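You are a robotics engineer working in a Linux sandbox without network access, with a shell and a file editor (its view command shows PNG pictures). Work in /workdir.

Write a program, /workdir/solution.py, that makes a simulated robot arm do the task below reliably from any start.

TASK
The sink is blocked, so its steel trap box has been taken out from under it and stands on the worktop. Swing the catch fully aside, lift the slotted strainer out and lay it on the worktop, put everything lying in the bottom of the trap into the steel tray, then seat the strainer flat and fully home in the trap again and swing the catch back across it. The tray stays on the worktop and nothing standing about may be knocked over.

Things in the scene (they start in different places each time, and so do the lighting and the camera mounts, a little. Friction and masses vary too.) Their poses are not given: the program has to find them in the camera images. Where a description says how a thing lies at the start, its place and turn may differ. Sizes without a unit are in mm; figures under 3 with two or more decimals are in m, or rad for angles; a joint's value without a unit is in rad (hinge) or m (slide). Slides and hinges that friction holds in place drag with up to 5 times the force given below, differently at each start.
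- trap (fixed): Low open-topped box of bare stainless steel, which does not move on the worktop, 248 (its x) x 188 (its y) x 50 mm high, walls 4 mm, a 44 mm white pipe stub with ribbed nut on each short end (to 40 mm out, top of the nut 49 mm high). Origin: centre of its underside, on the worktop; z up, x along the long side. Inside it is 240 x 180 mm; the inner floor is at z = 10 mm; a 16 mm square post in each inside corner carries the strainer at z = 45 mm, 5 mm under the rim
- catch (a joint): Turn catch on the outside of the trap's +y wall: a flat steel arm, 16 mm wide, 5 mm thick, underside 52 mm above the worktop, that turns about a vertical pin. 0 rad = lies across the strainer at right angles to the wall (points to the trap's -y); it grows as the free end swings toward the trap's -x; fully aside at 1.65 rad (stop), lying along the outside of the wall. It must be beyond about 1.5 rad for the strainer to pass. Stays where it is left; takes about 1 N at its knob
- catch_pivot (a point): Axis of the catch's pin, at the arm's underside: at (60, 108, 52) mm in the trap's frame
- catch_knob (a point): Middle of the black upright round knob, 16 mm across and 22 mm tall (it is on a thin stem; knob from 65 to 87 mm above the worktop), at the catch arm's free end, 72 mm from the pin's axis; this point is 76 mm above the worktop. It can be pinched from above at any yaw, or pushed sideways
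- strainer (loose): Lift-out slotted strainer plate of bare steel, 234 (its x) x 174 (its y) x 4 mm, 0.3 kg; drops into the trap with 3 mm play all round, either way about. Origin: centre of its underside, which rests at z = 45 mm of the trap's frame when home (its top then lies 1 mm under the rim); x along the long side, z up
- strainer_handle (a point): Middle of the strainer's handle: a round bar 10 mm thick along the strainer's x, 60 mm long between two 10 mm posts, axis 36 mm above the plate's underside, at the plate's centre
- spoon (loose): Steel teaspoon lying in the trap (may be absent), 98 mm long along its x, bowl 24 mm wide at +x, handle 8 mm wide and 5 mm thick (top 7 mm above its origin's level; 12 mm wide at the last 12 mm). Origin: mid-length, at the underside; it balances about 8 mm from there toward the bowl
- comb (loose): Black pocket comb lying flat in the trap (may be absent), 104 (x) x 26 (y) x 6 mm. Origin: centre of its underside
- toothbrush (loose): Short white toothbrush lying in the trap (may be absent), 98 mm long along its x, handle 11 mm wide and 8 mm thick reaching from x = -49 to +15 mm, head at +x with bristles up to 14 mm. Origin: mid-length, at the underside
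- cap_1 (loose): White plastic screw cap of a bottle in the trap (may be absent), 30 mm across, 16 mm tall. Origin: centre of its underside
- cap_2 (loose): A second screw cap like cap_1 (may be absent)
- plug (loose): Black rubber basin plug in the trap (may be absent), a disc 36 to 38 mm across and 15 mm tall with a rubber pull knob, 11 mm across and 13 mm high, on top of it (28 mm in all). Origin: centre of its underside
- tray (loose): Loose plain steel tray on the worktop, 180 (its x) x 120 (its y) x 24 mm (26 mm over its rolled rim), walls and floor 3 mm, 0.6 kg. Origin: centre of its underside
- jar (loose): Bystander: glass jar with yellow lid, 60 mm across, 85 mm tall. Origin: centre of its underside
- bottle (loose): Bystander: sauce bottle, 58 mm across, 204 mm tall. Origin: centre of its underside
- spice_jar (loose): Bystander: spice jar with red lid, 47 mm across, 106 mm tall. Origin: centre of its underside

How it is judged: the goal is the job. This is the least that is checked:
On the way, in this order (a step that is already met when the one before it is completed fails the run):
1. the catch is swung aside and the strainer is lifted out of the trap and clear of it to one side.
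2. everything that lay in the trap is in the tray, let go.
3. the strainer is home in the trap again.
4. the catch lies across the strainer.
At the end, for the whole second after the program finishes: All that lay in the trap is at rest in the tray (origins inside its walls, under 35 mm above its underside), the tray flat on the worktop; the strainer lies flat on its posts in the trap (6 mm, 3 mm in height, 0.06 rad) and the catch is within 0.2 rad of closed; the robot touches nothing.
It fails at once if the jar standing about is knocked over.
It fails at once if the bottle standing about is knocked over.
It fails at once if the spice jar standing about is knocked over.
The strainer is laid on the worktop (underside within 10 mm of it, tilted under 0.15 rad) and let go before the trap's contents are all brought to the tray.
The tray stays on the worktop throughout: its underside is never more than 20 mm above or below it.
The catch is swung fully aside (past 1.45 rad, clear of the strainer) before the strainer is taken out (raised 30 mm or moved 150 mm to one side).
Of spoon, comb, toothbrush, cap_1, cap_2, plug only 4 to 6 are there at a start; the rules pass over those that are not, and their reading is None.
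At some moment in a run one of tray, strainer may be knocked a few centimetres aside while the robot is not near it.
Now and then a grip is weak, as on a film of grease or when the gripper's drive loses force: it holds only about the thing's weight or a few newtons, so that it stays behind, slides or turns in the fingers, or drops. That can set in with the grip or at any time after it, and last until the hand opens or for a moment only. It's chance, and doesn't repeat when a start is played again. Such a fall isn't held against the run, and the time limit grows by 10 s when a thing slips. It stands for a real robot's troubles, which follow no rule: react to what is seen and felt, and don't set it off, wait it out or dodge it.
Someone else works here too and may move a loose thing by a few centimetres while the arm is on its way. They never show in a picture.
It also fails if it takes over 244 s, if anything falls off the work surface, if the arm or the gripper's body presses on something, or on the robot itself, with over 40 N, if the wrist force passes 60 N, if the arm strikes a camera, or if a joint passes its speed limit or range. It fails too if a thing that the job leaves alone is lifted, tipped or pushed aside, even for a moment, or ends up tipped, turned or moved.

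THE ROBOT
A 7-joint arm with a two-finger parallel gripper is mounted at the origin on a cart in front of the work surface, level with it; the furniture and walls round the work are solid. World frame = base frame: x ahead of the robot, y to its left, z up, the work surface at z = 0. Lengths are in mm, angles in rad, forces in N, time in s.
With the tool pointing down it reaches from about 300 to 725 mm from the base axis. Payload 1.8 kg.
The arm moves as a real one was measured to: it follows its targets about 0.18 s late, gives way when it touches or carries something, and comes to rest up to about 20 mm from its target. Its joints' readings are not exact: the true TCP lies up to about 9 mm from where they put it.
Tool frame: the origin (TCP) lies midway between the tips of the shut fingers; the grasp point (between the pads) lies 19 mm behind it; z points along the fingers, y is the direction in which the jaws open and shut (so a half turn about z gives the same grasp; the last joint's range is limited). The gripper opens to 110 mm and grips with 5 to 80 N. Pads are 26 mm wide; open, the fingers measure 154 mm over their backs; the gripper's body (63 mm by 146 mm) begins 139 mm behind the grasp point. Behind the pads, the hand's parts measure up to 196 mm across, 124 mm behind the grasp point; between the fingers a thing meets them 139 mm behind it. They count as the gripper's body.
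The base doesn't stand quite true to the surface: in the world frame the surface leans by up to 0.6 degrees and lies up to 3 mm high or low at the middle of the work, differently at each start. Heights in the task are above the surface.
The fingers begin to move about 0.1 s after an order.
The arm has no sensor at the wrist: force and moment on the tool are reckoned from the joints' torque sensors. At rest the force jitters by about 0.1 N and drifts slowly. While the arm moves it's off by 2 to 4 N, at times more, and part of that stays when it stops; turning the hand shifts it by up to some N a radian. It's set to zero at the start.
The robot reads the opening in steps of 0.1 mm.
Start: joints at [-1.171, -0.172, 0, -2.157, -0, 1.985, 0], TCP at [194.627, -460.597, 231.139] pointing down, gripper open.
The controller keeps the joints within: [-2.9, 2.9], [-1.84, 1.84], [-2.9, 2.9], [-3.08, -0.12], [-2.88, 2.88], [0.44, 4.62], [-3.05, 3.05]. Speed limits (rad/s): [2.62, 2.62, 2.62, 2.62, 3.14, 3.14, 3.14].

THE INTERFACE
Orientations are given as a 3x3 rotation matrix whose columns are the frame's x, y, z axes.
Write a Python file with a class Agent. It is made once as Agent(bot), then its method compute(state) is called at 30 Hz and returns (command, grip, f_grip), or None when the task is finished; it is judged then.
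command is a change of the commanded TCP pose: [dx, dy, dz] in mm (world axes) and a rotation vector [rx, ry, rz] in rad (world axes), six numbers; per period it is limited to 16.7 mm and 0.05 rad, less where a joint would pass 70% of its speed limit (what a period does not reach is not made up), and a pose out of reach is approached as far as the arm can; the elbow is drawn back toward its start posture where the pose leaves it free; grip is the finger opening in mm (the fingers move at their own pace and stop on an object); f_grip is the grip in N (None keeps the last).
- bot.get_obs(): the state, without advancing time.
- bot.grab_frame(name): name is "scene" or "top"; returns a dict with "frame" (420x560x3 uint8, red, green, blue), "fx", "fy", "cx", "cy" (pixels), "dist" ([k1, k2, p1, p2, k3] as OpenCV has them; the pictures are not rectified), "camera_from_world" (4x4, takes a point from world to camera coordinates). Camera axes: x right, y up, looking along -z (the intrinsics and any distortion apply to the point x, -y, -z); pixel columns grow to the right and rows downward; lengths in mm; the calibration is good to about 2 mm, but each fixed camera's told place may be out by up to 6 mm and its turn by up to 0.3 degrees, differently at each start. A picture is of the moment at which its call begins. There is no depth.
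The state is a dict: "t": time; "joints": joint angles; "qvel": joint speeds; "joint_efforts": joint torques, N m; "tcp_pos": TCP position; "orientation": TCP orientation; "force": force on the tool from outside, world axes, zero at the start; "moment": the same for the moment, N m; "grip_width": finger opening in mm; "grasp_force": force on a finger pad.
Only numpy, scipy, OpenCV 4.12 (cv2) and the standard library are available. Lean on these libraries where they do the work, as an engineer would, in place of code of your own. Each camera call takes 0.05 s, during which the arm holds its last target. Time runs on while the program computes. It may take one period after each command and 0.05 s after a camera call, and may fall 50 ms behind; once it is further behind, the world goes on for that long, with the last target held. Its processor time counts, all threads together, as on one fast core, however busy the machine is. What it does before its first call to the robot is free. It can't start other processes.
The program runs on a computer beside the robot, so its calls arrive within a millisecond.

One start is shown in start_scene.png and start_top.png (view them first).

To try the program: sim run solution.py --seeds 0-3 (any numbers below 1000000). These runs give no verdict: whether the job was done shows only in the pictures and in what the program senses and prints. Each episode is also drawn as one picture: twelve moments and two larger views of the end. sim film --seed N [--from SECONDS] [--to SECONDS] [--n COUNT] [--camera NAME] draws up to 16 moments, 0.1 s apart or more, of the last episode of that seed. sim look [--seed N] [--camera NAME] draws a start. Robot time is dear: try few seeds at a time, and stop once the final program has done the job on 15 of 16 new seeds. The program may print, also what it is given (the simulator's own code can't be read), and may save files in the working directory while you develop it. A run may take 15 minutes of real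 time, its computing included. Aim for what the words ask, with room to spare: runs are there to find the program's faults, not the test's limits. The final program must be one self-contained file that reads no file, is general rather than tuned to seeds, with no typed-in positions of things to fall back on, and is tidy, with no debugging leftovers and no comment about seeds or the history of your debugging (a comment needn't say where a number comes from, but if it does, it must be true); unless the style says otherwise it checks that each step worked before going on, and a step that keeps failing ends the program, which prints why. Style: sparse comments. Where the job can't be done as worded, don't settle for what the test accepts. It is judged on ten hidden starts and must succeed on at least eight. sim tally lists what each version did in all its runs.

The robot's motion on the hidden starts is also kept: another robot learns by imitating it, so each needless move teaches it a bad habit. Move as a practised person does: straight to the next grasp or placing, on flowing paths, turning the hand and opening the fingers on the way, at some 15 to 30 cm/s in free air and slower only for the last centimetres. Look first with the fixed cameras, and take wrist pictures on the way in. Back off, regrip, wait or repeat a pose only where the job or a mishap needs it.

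View /workdir/start_scene.png

View /workdir/start_top.png

```bash
cd /workdir; ls -la; sim --help; nproc; python3 -c "import cv2,scipy,numpy;print(cv2.__version__,scipy.__version__,numpy.__version__)"
```

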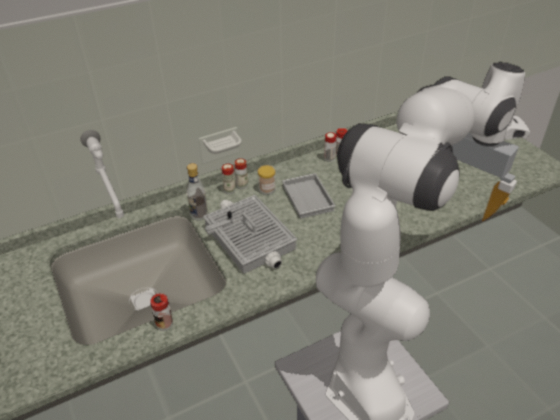

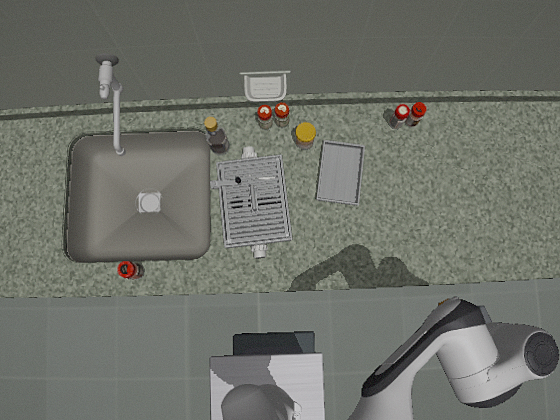

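```text
total 700
drwxr-xr-x  3 agent agent   4096 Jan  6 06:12 .
drwxr-xr-x 23 root  root    4096 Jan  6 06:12 ..
drwxr-xr-x  2 agent agent   4096 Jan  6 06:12 pics
-rw-r--r--  1 agent agent 285603 Jan  1  1970 start_scene.png
-rw-r--r--  1 agent agent 414906 Jan  1  1970 start_top.png
usage: sim [-h] {run,look,film,tally} ...

positional arguments:
  {run,look,film,tally}

options:
  -h, --help            show this help message and exit
4
4.12.0 1.16.1 2.3.5
```

```bash
cd /workdir; sim run --help; sim look --help; sim film --help; sim tally --help; ls pics; sim tally; python3 -c "import matplotlib" ; python3 -m pip list 2>/dev/null
```

```bash
cd /workdir; python3 -c "
import cv2
a=cv2.imread('start_top.png');b=cv2.imread('start_scene.png');print(a.shape)
cv2.imwrite('/tmp/a.png',cv2.resize(a[90:290,180:400],None,fx=5,fy=5,interpolation=cv2.INTER_CUBIC))
cv2.imwrite('/tmp/b.png',cv2.resize(b[130:300,160:370],None,fx=5,fy=5,interpolation=cv2.INTER_CUBIC))
"
```

```text
usage: sim run [-h] [--seeds SEEDS] [--film] program

positional arguments:
  program

options:
  -h, --help     show this help message and exit
  --seeds SEEDS
  --film
usage: sim look [-h] [--seed SEED] [--camera CAMERA]

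options:
  -h, --help       show this help message and exit
  --seed SEED
  --camera CAMERA
usage: sim film [-h] [--seed SEED] [--from START] [--to STOP] [--n N]
                [--camera CAMERA]

options:
  -h, --help       show this help message and exit
  --seed SEED
  --from START
  --to STOP
  --n N
  --camera CAMERA
usage: sim tally [-h] [program]

positional arguments:
  program

options:
  -h, --help  show this help message and exit
no runs yet
Traceback (most recent call last):
  File "<string>", line 1, in <module>
    import matplotlib
ModuleNotFoundError: No module named 'matplotlib'
```

```text
(420, 560, 3)
```

View /tmp/a.png

View /tmp/b.png

```bash
cd /workdir; time sim look --seed 1; sim look --seed 1 --camera top; sim look --seed 2 --camera wrist; ls pics
```

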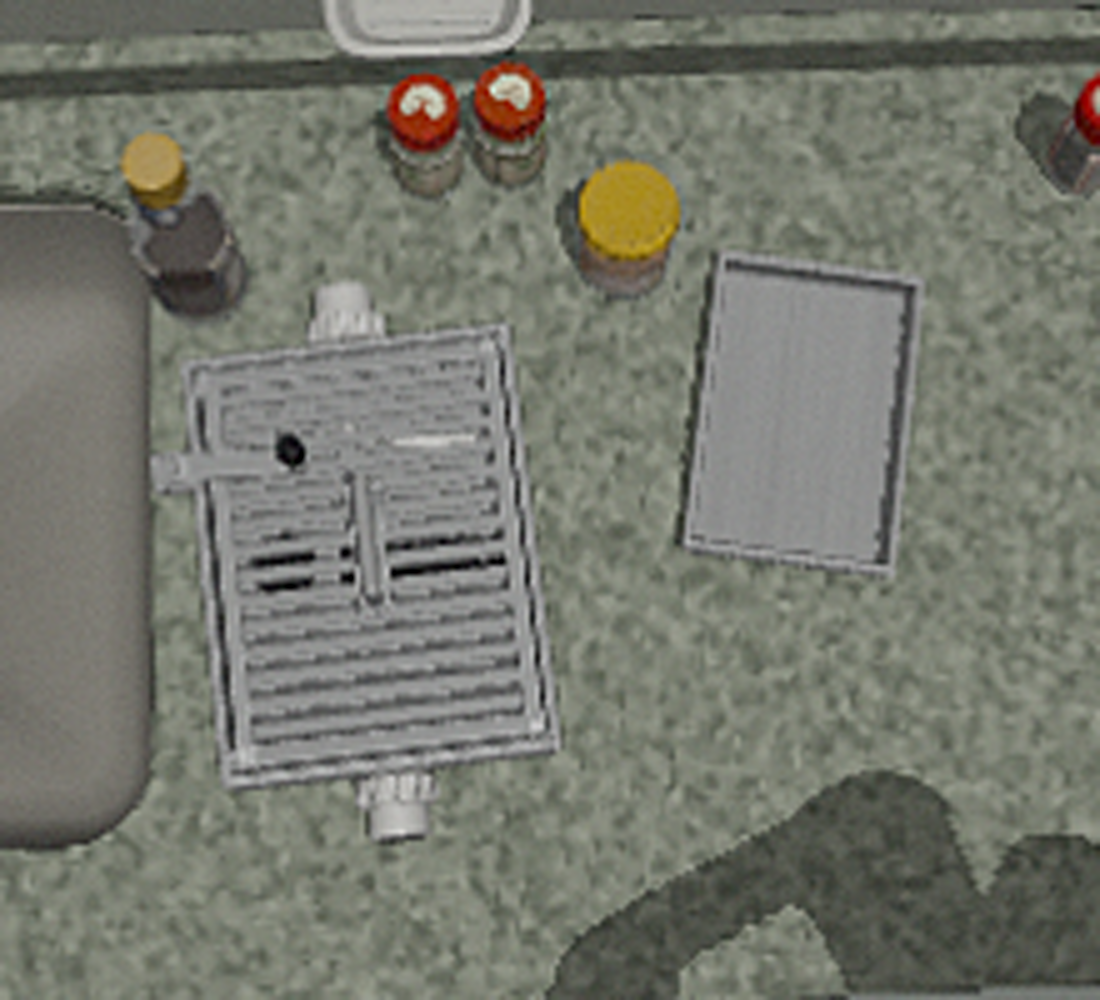

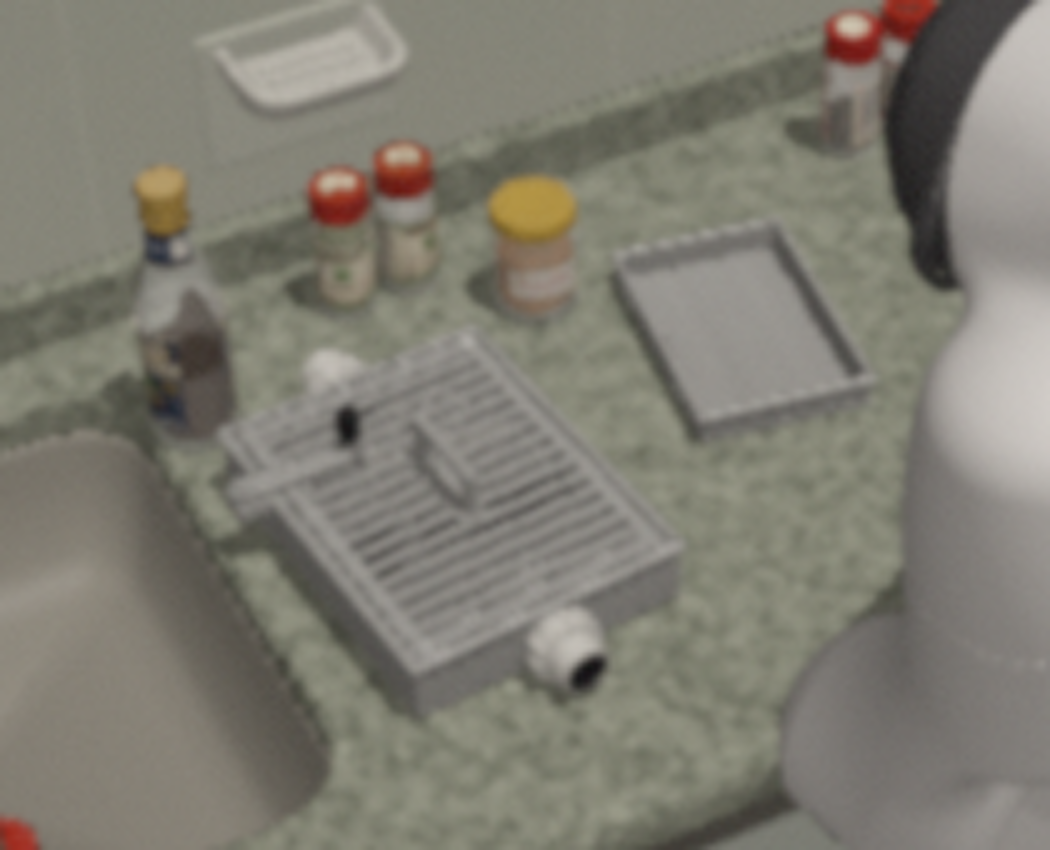

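```text
picture: /workdir/pics/look_1.png
picture: /workdir/pics/look_2.png
look_1.png
look_2.png

real	0m5.688s
user	0m0.041s
sys	0m0.012s
refused: cameras: scene, top
```

```bash
cd /workdir; cat > probe.py <<'E'
import numpy as np, pickle, os, time
class Agent:
    def __init__(s,bot):
        s.bot=bot
        d={n:bot.grab_frame(n) for n in ('top','scene')}
        d['top2']=bot.grab_frame('top')
        d['obs']=bot.get_obs()
        os.makedirs('starts',exist_ok=True)
        pickle.dump(d,open('starts/%d.pkl'%time.time_ns(),'wb'))
        for n in ('top','scene'):
            print({k:v for k,v in d[n].items() if k!='frame'})
        print(d['obs'])
    def compute(s,st): return None
E
time sim run probe.py --seeds 0-1; ls starts pics; sim tally
```

View /workdir/pics/look_1.png

View /workdir/pics/look_2.png

```text
seed 0: ran (1.45 s)
  peaks (forces smoothed over 0.04 s; joint_speed as a share of its limit): {'wrist_N': 0.04, 'joint_speed': 0.0}
  printed:
    {'fx': 478.7343226400945, 'fy': 478.7343226400945, 'cx': 287.5068769108838, 'cy': 207.778386497728, 'dist': array([-0.12920804,  0.        ,  0.        ,  0.        ,  0.        ]), 'camera_from_world': array([[-4.34023217e-03, -9.99980504e-01, -4.48937322e-03,
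            -5.80221175e+01],
           [ 9.77820903e-01, -5.18404959e-03,  2.09378623e-01,
            -5.90627307e+02],
           [-2.09397814e-01, -3.48105114e-03,  9.77824339e-01,
            -1.26992160e+03],
           [ 0.00000000e+00,  0.00000000e+00,  0.00000000e+00,
             1.00000000e+00]])}
    {'fx': 572.5352752733434, 'fy': 572.5352752733434, 'cx': 277.16286712330475, 'cy': 212.85685650312504, 'dist': array([0.05826165, 0.        , 0.        , 0.        , 0.        ]), 'camera_from_world': array([[-4.67145482e-01, -8.83767559e-01, -2.70185069e-02,
             1.78518655e+02],
           [ 5.84208060e-01, -3.31451955e-01,  7.40837731e-01,
            -4.07083500e+02],
           [-6.63683690e-01,  3.30294570e-01,  6.71140415e-01,
            -1.39695330e+03],
           [ 0.00000000e+00,  0.00000000e+00,  0.00000000e+00,
             1.00000000e+00]])}
    {'t': 0.15, 'joints': array([-1.17098324e+00, -1.72867868e-01, -1.92173893e-06, -2.16146092e+00,
           -1.58613490e-05,  1.98522467e+00,  3.48205031e-06]), 'qvel': array([-2.91972223e-04, -2.88001823e-04, -9.17357237e-05, -5.60657008e-04,
           -5.60710795e-05, -8.82308940e-05,  8.64622259e-05]), 'joint_efforts': array([ -0.07634296, -27.09178737,  -0.22811439,  25.64901837,
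             0.76133828,   2.73901557,   0.06131062]), 'tcp_pos': array([ 193.91223848, -458.89856797,  229.48308059]), 'orientation': array([[ 3.89244903e-01, -9.21133352e-01, -1.32419344e-03],
           [-9.21128145e-01, -3.89247155e-01,  3.09721111e-03],
           [-3.36838298e-03,  1.41782112e-05, -9.99994327e-01]]), 'force': array([ 0.03814991,  0.03892816, -0.0199805 ]), 'moment': array([ 0.00497072, -0.00624607, -0.00328288]), 'grasp_force': 0.0, 'grip_width': 110.544}
seed 1: ran (1.45 s)
  peaks (forces smoothed over 0.04 s; joint_speed as a share of its limit): {'wrist_N': 0.04, 'joint_speed': 0.0}
  printed:
    {'fx': 478.7343226400945, 'fy': 478.7343226400945, 'cx': 287.5068769108838, 'cy': 207.778386497728, 'dist': array([-0.12920804,  0.        ,  0.        ,  0.        ,  0.        ]), 'camera_from_world': array([[-1.89599211e-02, -9.99812485e-01,  3.93908118e-03,
            -6.70879246e+01],
           [ 9.83950828e-01, -1.79596781e-02,  1.77533708e-01,
            -5.59624247e+02],
           [-1.77429673e-01,  7.24188729e-03,  9.84106837e-01,
            -1.28063214e+03],
           [ 0.00000000e+00,  0.00000000e+00,  0.00000000e+00,
             1.00000000e+00]])}
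    {'fx': 572.5352752733434, 'fy': 572.5352752733434, 'cx': 277.16286712330475, 'cy': 212.85685650312504, 'dist': array([0.05826165, 0.        , 0.        , 0.        , 0.        ]), 'camera_from_world': array([[-4.35638817e-01, -9.00121112e-01, -8.96480272e-04,
             2.07867865e+02],
           [ 6.02969087e-01, -2.92562955e-01,  7.42182725e-01,
            -4.28770341e+02],
           [-6.68316617e-01,  3.22783055e-01,  6.70196985e-01,
            -1.38967487e+03],
           [ 0.00000000e+00,  0.00000000e+00,  0.00000000e+00,
             1.00000000e+00]])}
    {'t': 0.15, 'joints': array([-1.17101049e+00, -1.72895114e-01,  2.95278711e-06, -2.16147588e+00,
           -6.34278172e-06,  1.98523334e+00,  1.61922675e-07]), 'qvel': array([-2.78032711e-05, -2.74414177e-04, -2.42959906e-04,  3.18241874e-04,
            3.25346290e-04,  3.74609734e-04,  1.33404149e-04]), 'joint_efforts': array([  0.26200247, -27.1693072 ,   0.11647544,  25.64427282,
             0.75849847,   2.79656559,   0.07190514]), 'tcp_pos': array([ 193.90411956, -458.90137913,  229.49035986]), 'orientation': array([[ 3.89223778e-01, -9.21142301e-01, -1.30870965e-03],
           [-9.21137148e-01, -3.89225978e-01,  3.08099190e-03],
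           [-3.34741576e-03,  6.30576461e-06, -9.99994397e-01]]), 'force': array([-0.00847268, -0.02415028, -0.00197506]), 'moment': array([-0.00486587, -0.00153537, -0.01168903]), 'grasp_force': 0.0, 'grip_width': 110.544}
2 run
pics:
look_1.png
look_2.png

starts:
1799216000026582855.pkl
1799216001514978496.pkl
version 1, probe.py: 2 runs, on seeds 0-1; peak wrist force 0 N, highest fall 0 mm
The program as it stands hasn't run.

real	0m5.417s
user	0m0.036s
sys	0m0.004s
```

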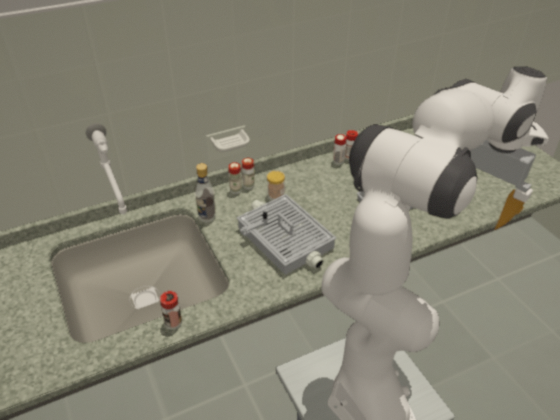

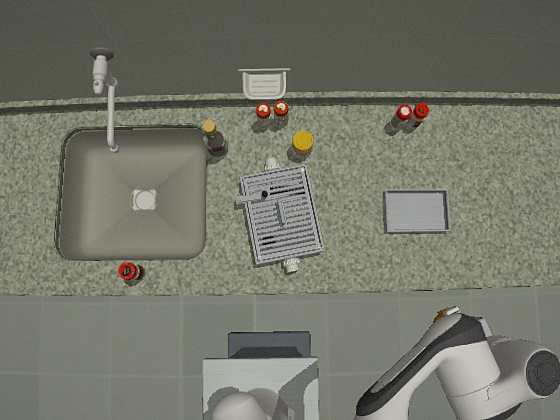

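```bash
cd /workdir; mkdir -p looks; for s in $(seq 2 25); do f=$(sim look --seed $s --camera top | sed 's/picture: //'); mv $f looks/top_$s.png; done; python3 -c "
import cv2,numpy as np
for k in range(2):
  ims=[cv2.resize(cv2.imread('looks/top_%d.png'%s)[60:320,90:560],None,fx=1.3,fy=1.3) for s in range(2+12*k,14+12*k)]
  cv2.imwrite('/tmp/m%d.png'%k,np.vstack([np.hstack(ims[i*3:i*3+3]) for i in range(4)]))
"
```

View /tmp/m0.png

View /tmp/m1.png

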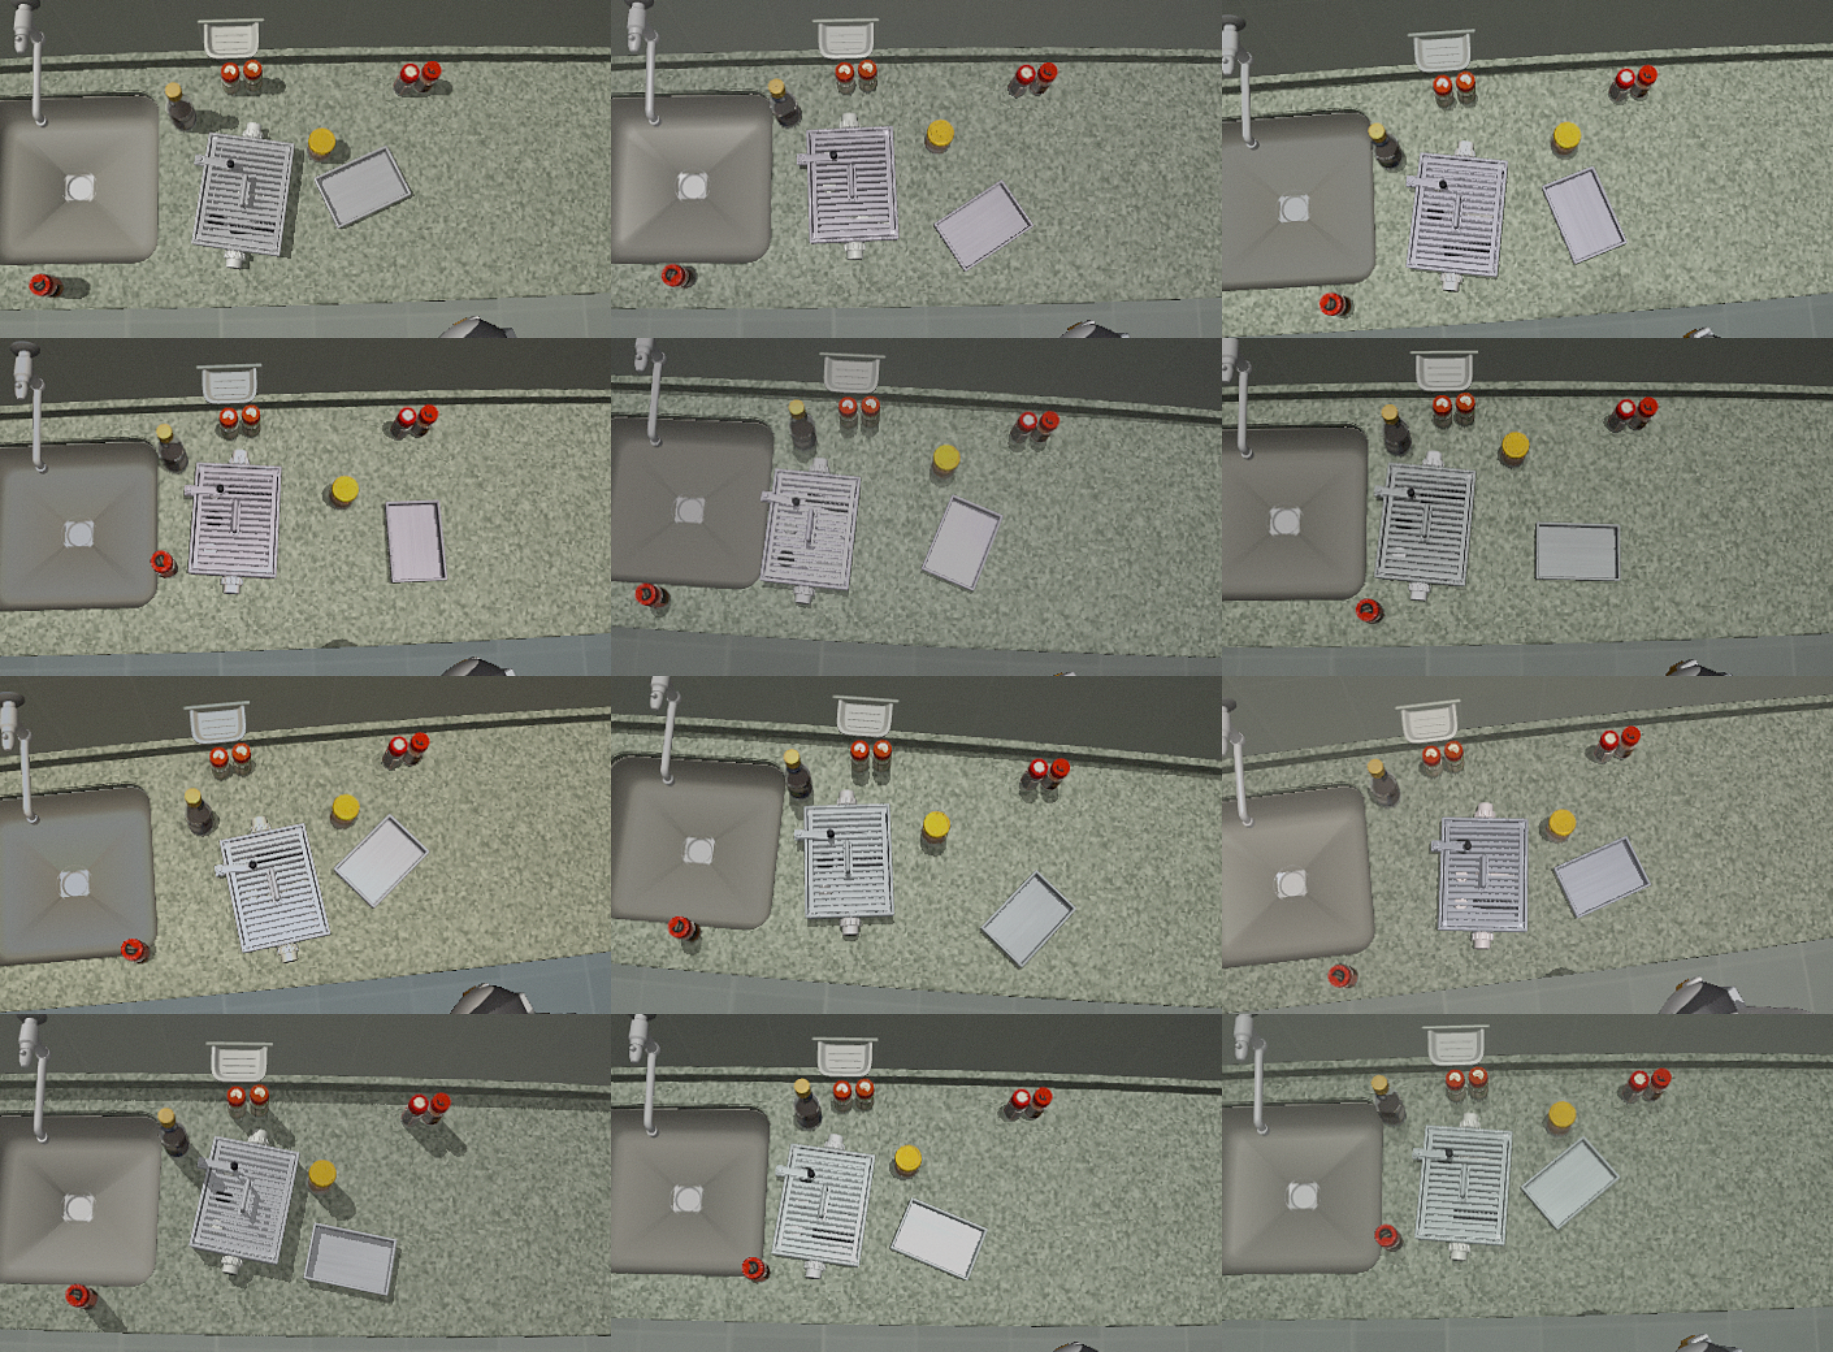

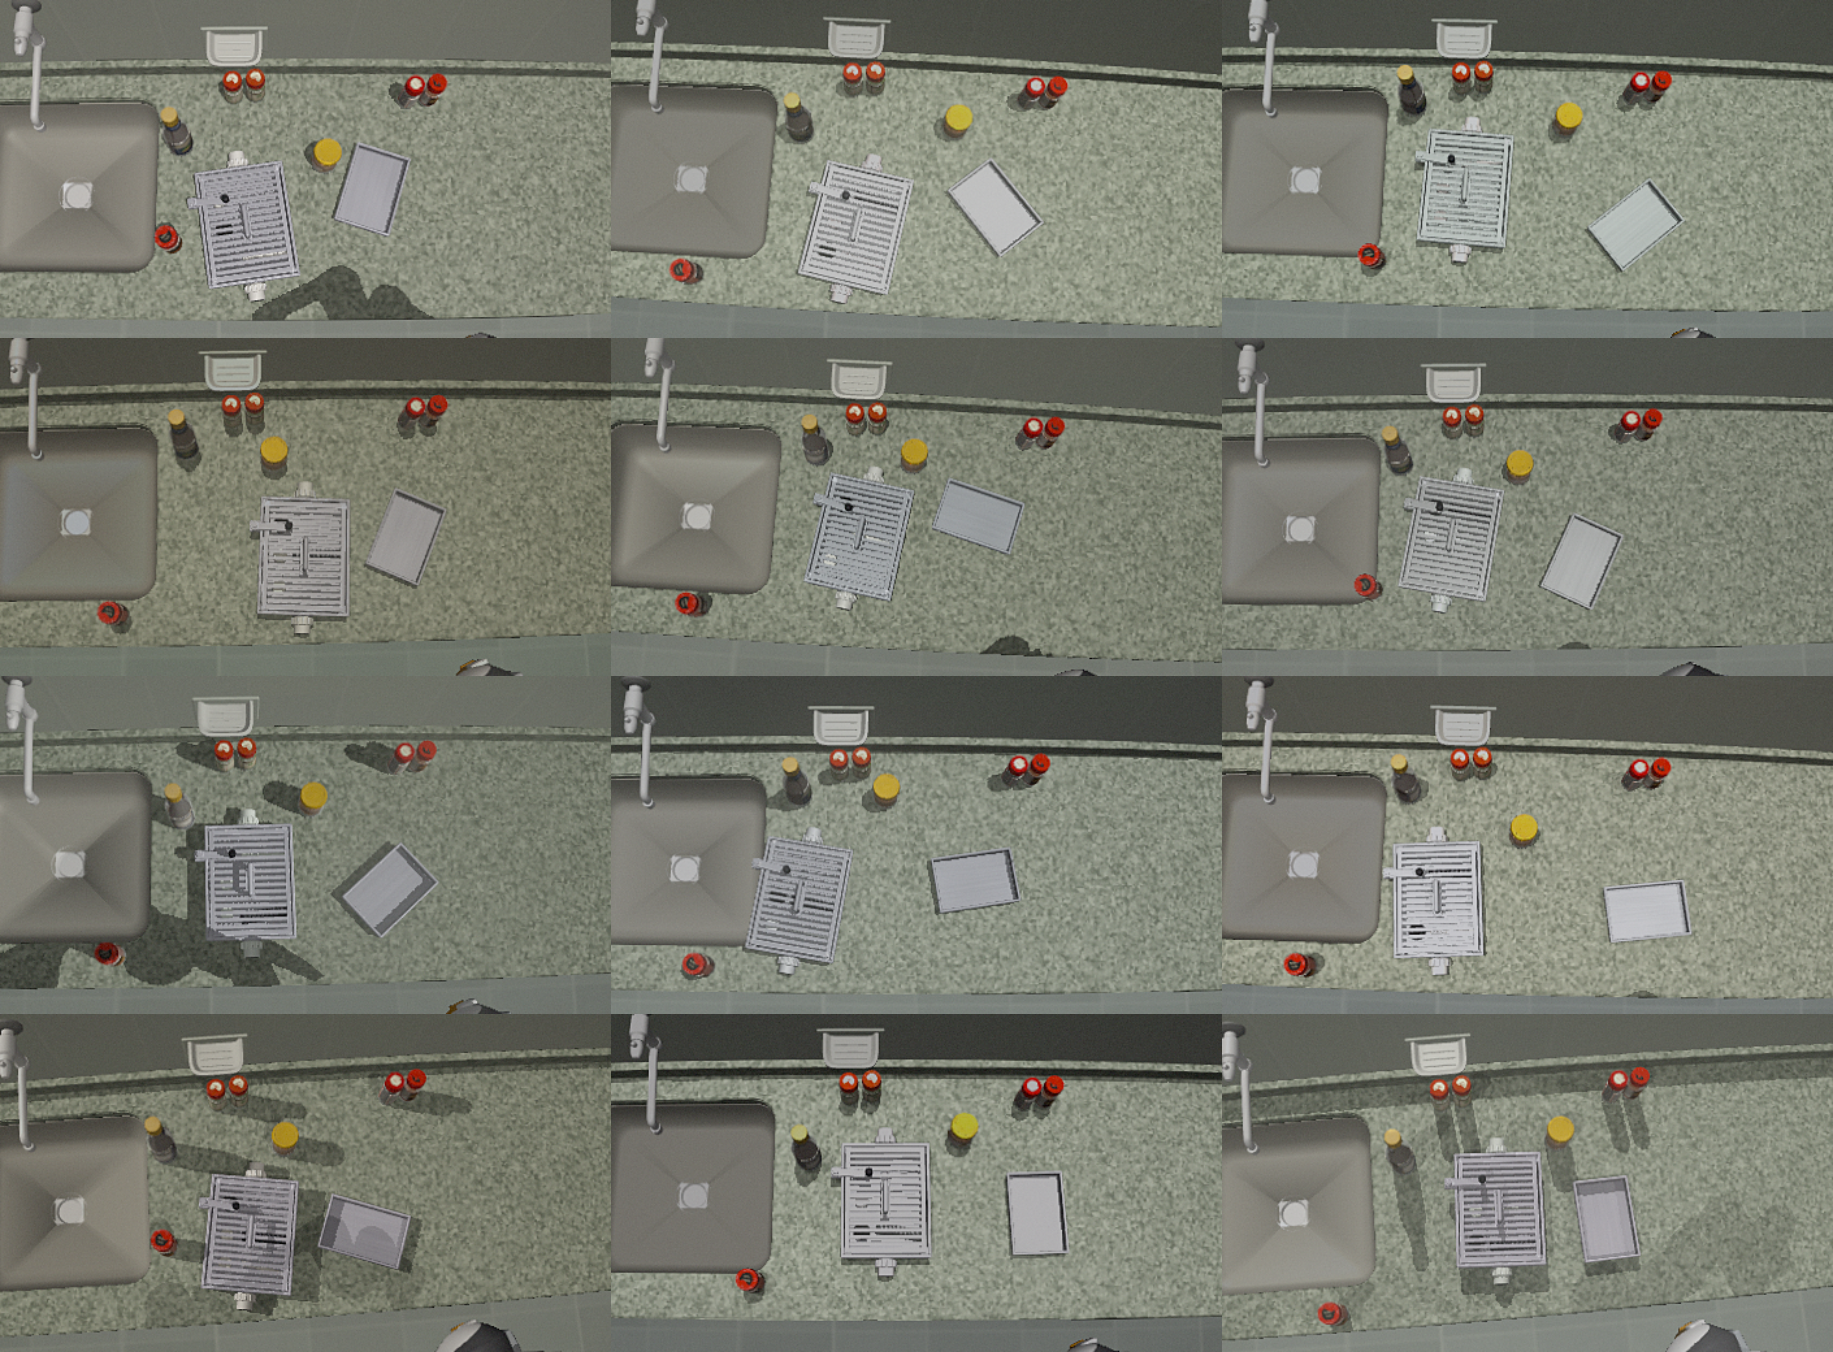

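```bash
cd /workdir; sed -i '/print/d;/for n in (.top.,.scene.):$/d' probe.py; cat probe.py; sim run probe.py --seeds 2-23 >/dev/null; ls starts | wc -l; python3 -c "
import pickle,glob,cv2,numpy as np,os
L={s:cv2.imread('looks/top_%d.png'%s)[...,::-1].astype(float) for s in range(2,26)}
fs=sorted(glob.glob('starts/*.pkl'))
for i,f in enumerate(fs):
  d=pickle.load(open(f,'rb'))
  s=i if i<2 else min(L,key=lambda s:np.abs(L[s]-d['top']['frame']).mean())
  os.rename(f,'starts/s%02d.pkl'%s)
  a=d['top']['frame'].astype(float);b=d['top2']['frame'].astype(float)
  print(s,(a-b).std()/2**.5,[np.linalg.inv(d[n]['camera_from_world'])[:3,3].round() for n in('top','scene')])
"
```

```text
import numpy as np, pickle, os, time
class Agent:
    def __init__(s,bot):
        s.bot=bot
        d={n:bot.grab_frame(n) for n in ('top','scene')}
        d['top2']=bot.grab_frame('top')
        d['obs']=bot.get_obs()
        os.makedirs('starts',exist_ok=True)
        pickle.dump(d,open('starts/%d.pkl'%time.time_ns(),'wb'))
    def compute(s,st): return None
24
0 2.490489310904035 [array([ 322.,  -68., 1360.]), array([-580.,  510., 1250.])]
1 2.4030717591005546 [array([ 311.,  -66., 1365.]), array([-606.,  484., 1244.])]
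2 2.480698806236557 [array([ 295.,  -86., 1386.]), array([-613.,  482., 1248.])]
3 2.4588738583752106 [array([ 299.,  -81., 1377.]), array([-614.,  499., 1238.])]
5 2.574934819195521 [array([ 288.,  -82., 1384.]), array([-599.,  508., 1244.])]
4 2.4557988178173304 [array([ 321.,  -68., 1359.]), array([-587.,  516., 1271.])]
6 2.635691444401649 [array([ 305.,  -91., 1390.]), array([-579.,  517., 1275.])]
9 2.4859386711257745 [array([ 294.,  -70., 1383.]), array([-601.,  528., 1244.])]
7 2.7540490288460626 [array([ 306.,  -71., 1355.]), array([-626.,  488., 1235.])]
8 2.4743986155384503 [array([ 291.,  -63., 1377.]), array([-617.,  512., 1262.])]
10 2.301400593101631 [array([ 310.,  -79., 1392.]), array([-611.,  508., 1249.])]
12 2.5159901490001384 [array([ 283.,  -71., 1387.]), array([-598.,  512., 1244.])]
11 2.490505614665526 [array([ 283.,  -67., 1352.]), array([-624.,  519., 1250.])]
13 2.4075266706250464 [array([ 319.,  -88., 1366.]), array([-594.,  506., 1249.])]
14 2.330657787369957 [array([ 281.,  -69., 1354.]), array([-606.,  511., 1229.])]
15 2.46446167920903 [array([ 289.,  -96., 1352.]), array([-627.,  495., 1235.])]
16 2.493269280489776 [array([ 287.,  -69., 1390.]), array([-608.,  491., 1257.])]
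17 2.661365805673663 [array([ 305.,  -73., 1354.]), array([-601.,  488., 1245.])]
18 2.502924430457499 [array([ 271.,  -84., 1380.]), array([-610.,  502., 1251.])]
19 2.516637746732807 [array([ 285.,  -86., 1382.]), array([-609.,  480., 1250.])]
20 2.491444496651713 [array([ 309.,  -55., 1381.]), array([-624.,  506., 1227.])]
21 2.582190011058712 [array([ 323.,  -75., 1396.]), array([-598.,  508., 1283.])]
22 2.3923023323914823 [array([ 319.,  -74., 1391.]), array([-620.,  519., 1248.])]
23 2.627879821901333 [array([ 290.,  -62., 1387.]), array([-614.,  493., 1239.])]
```

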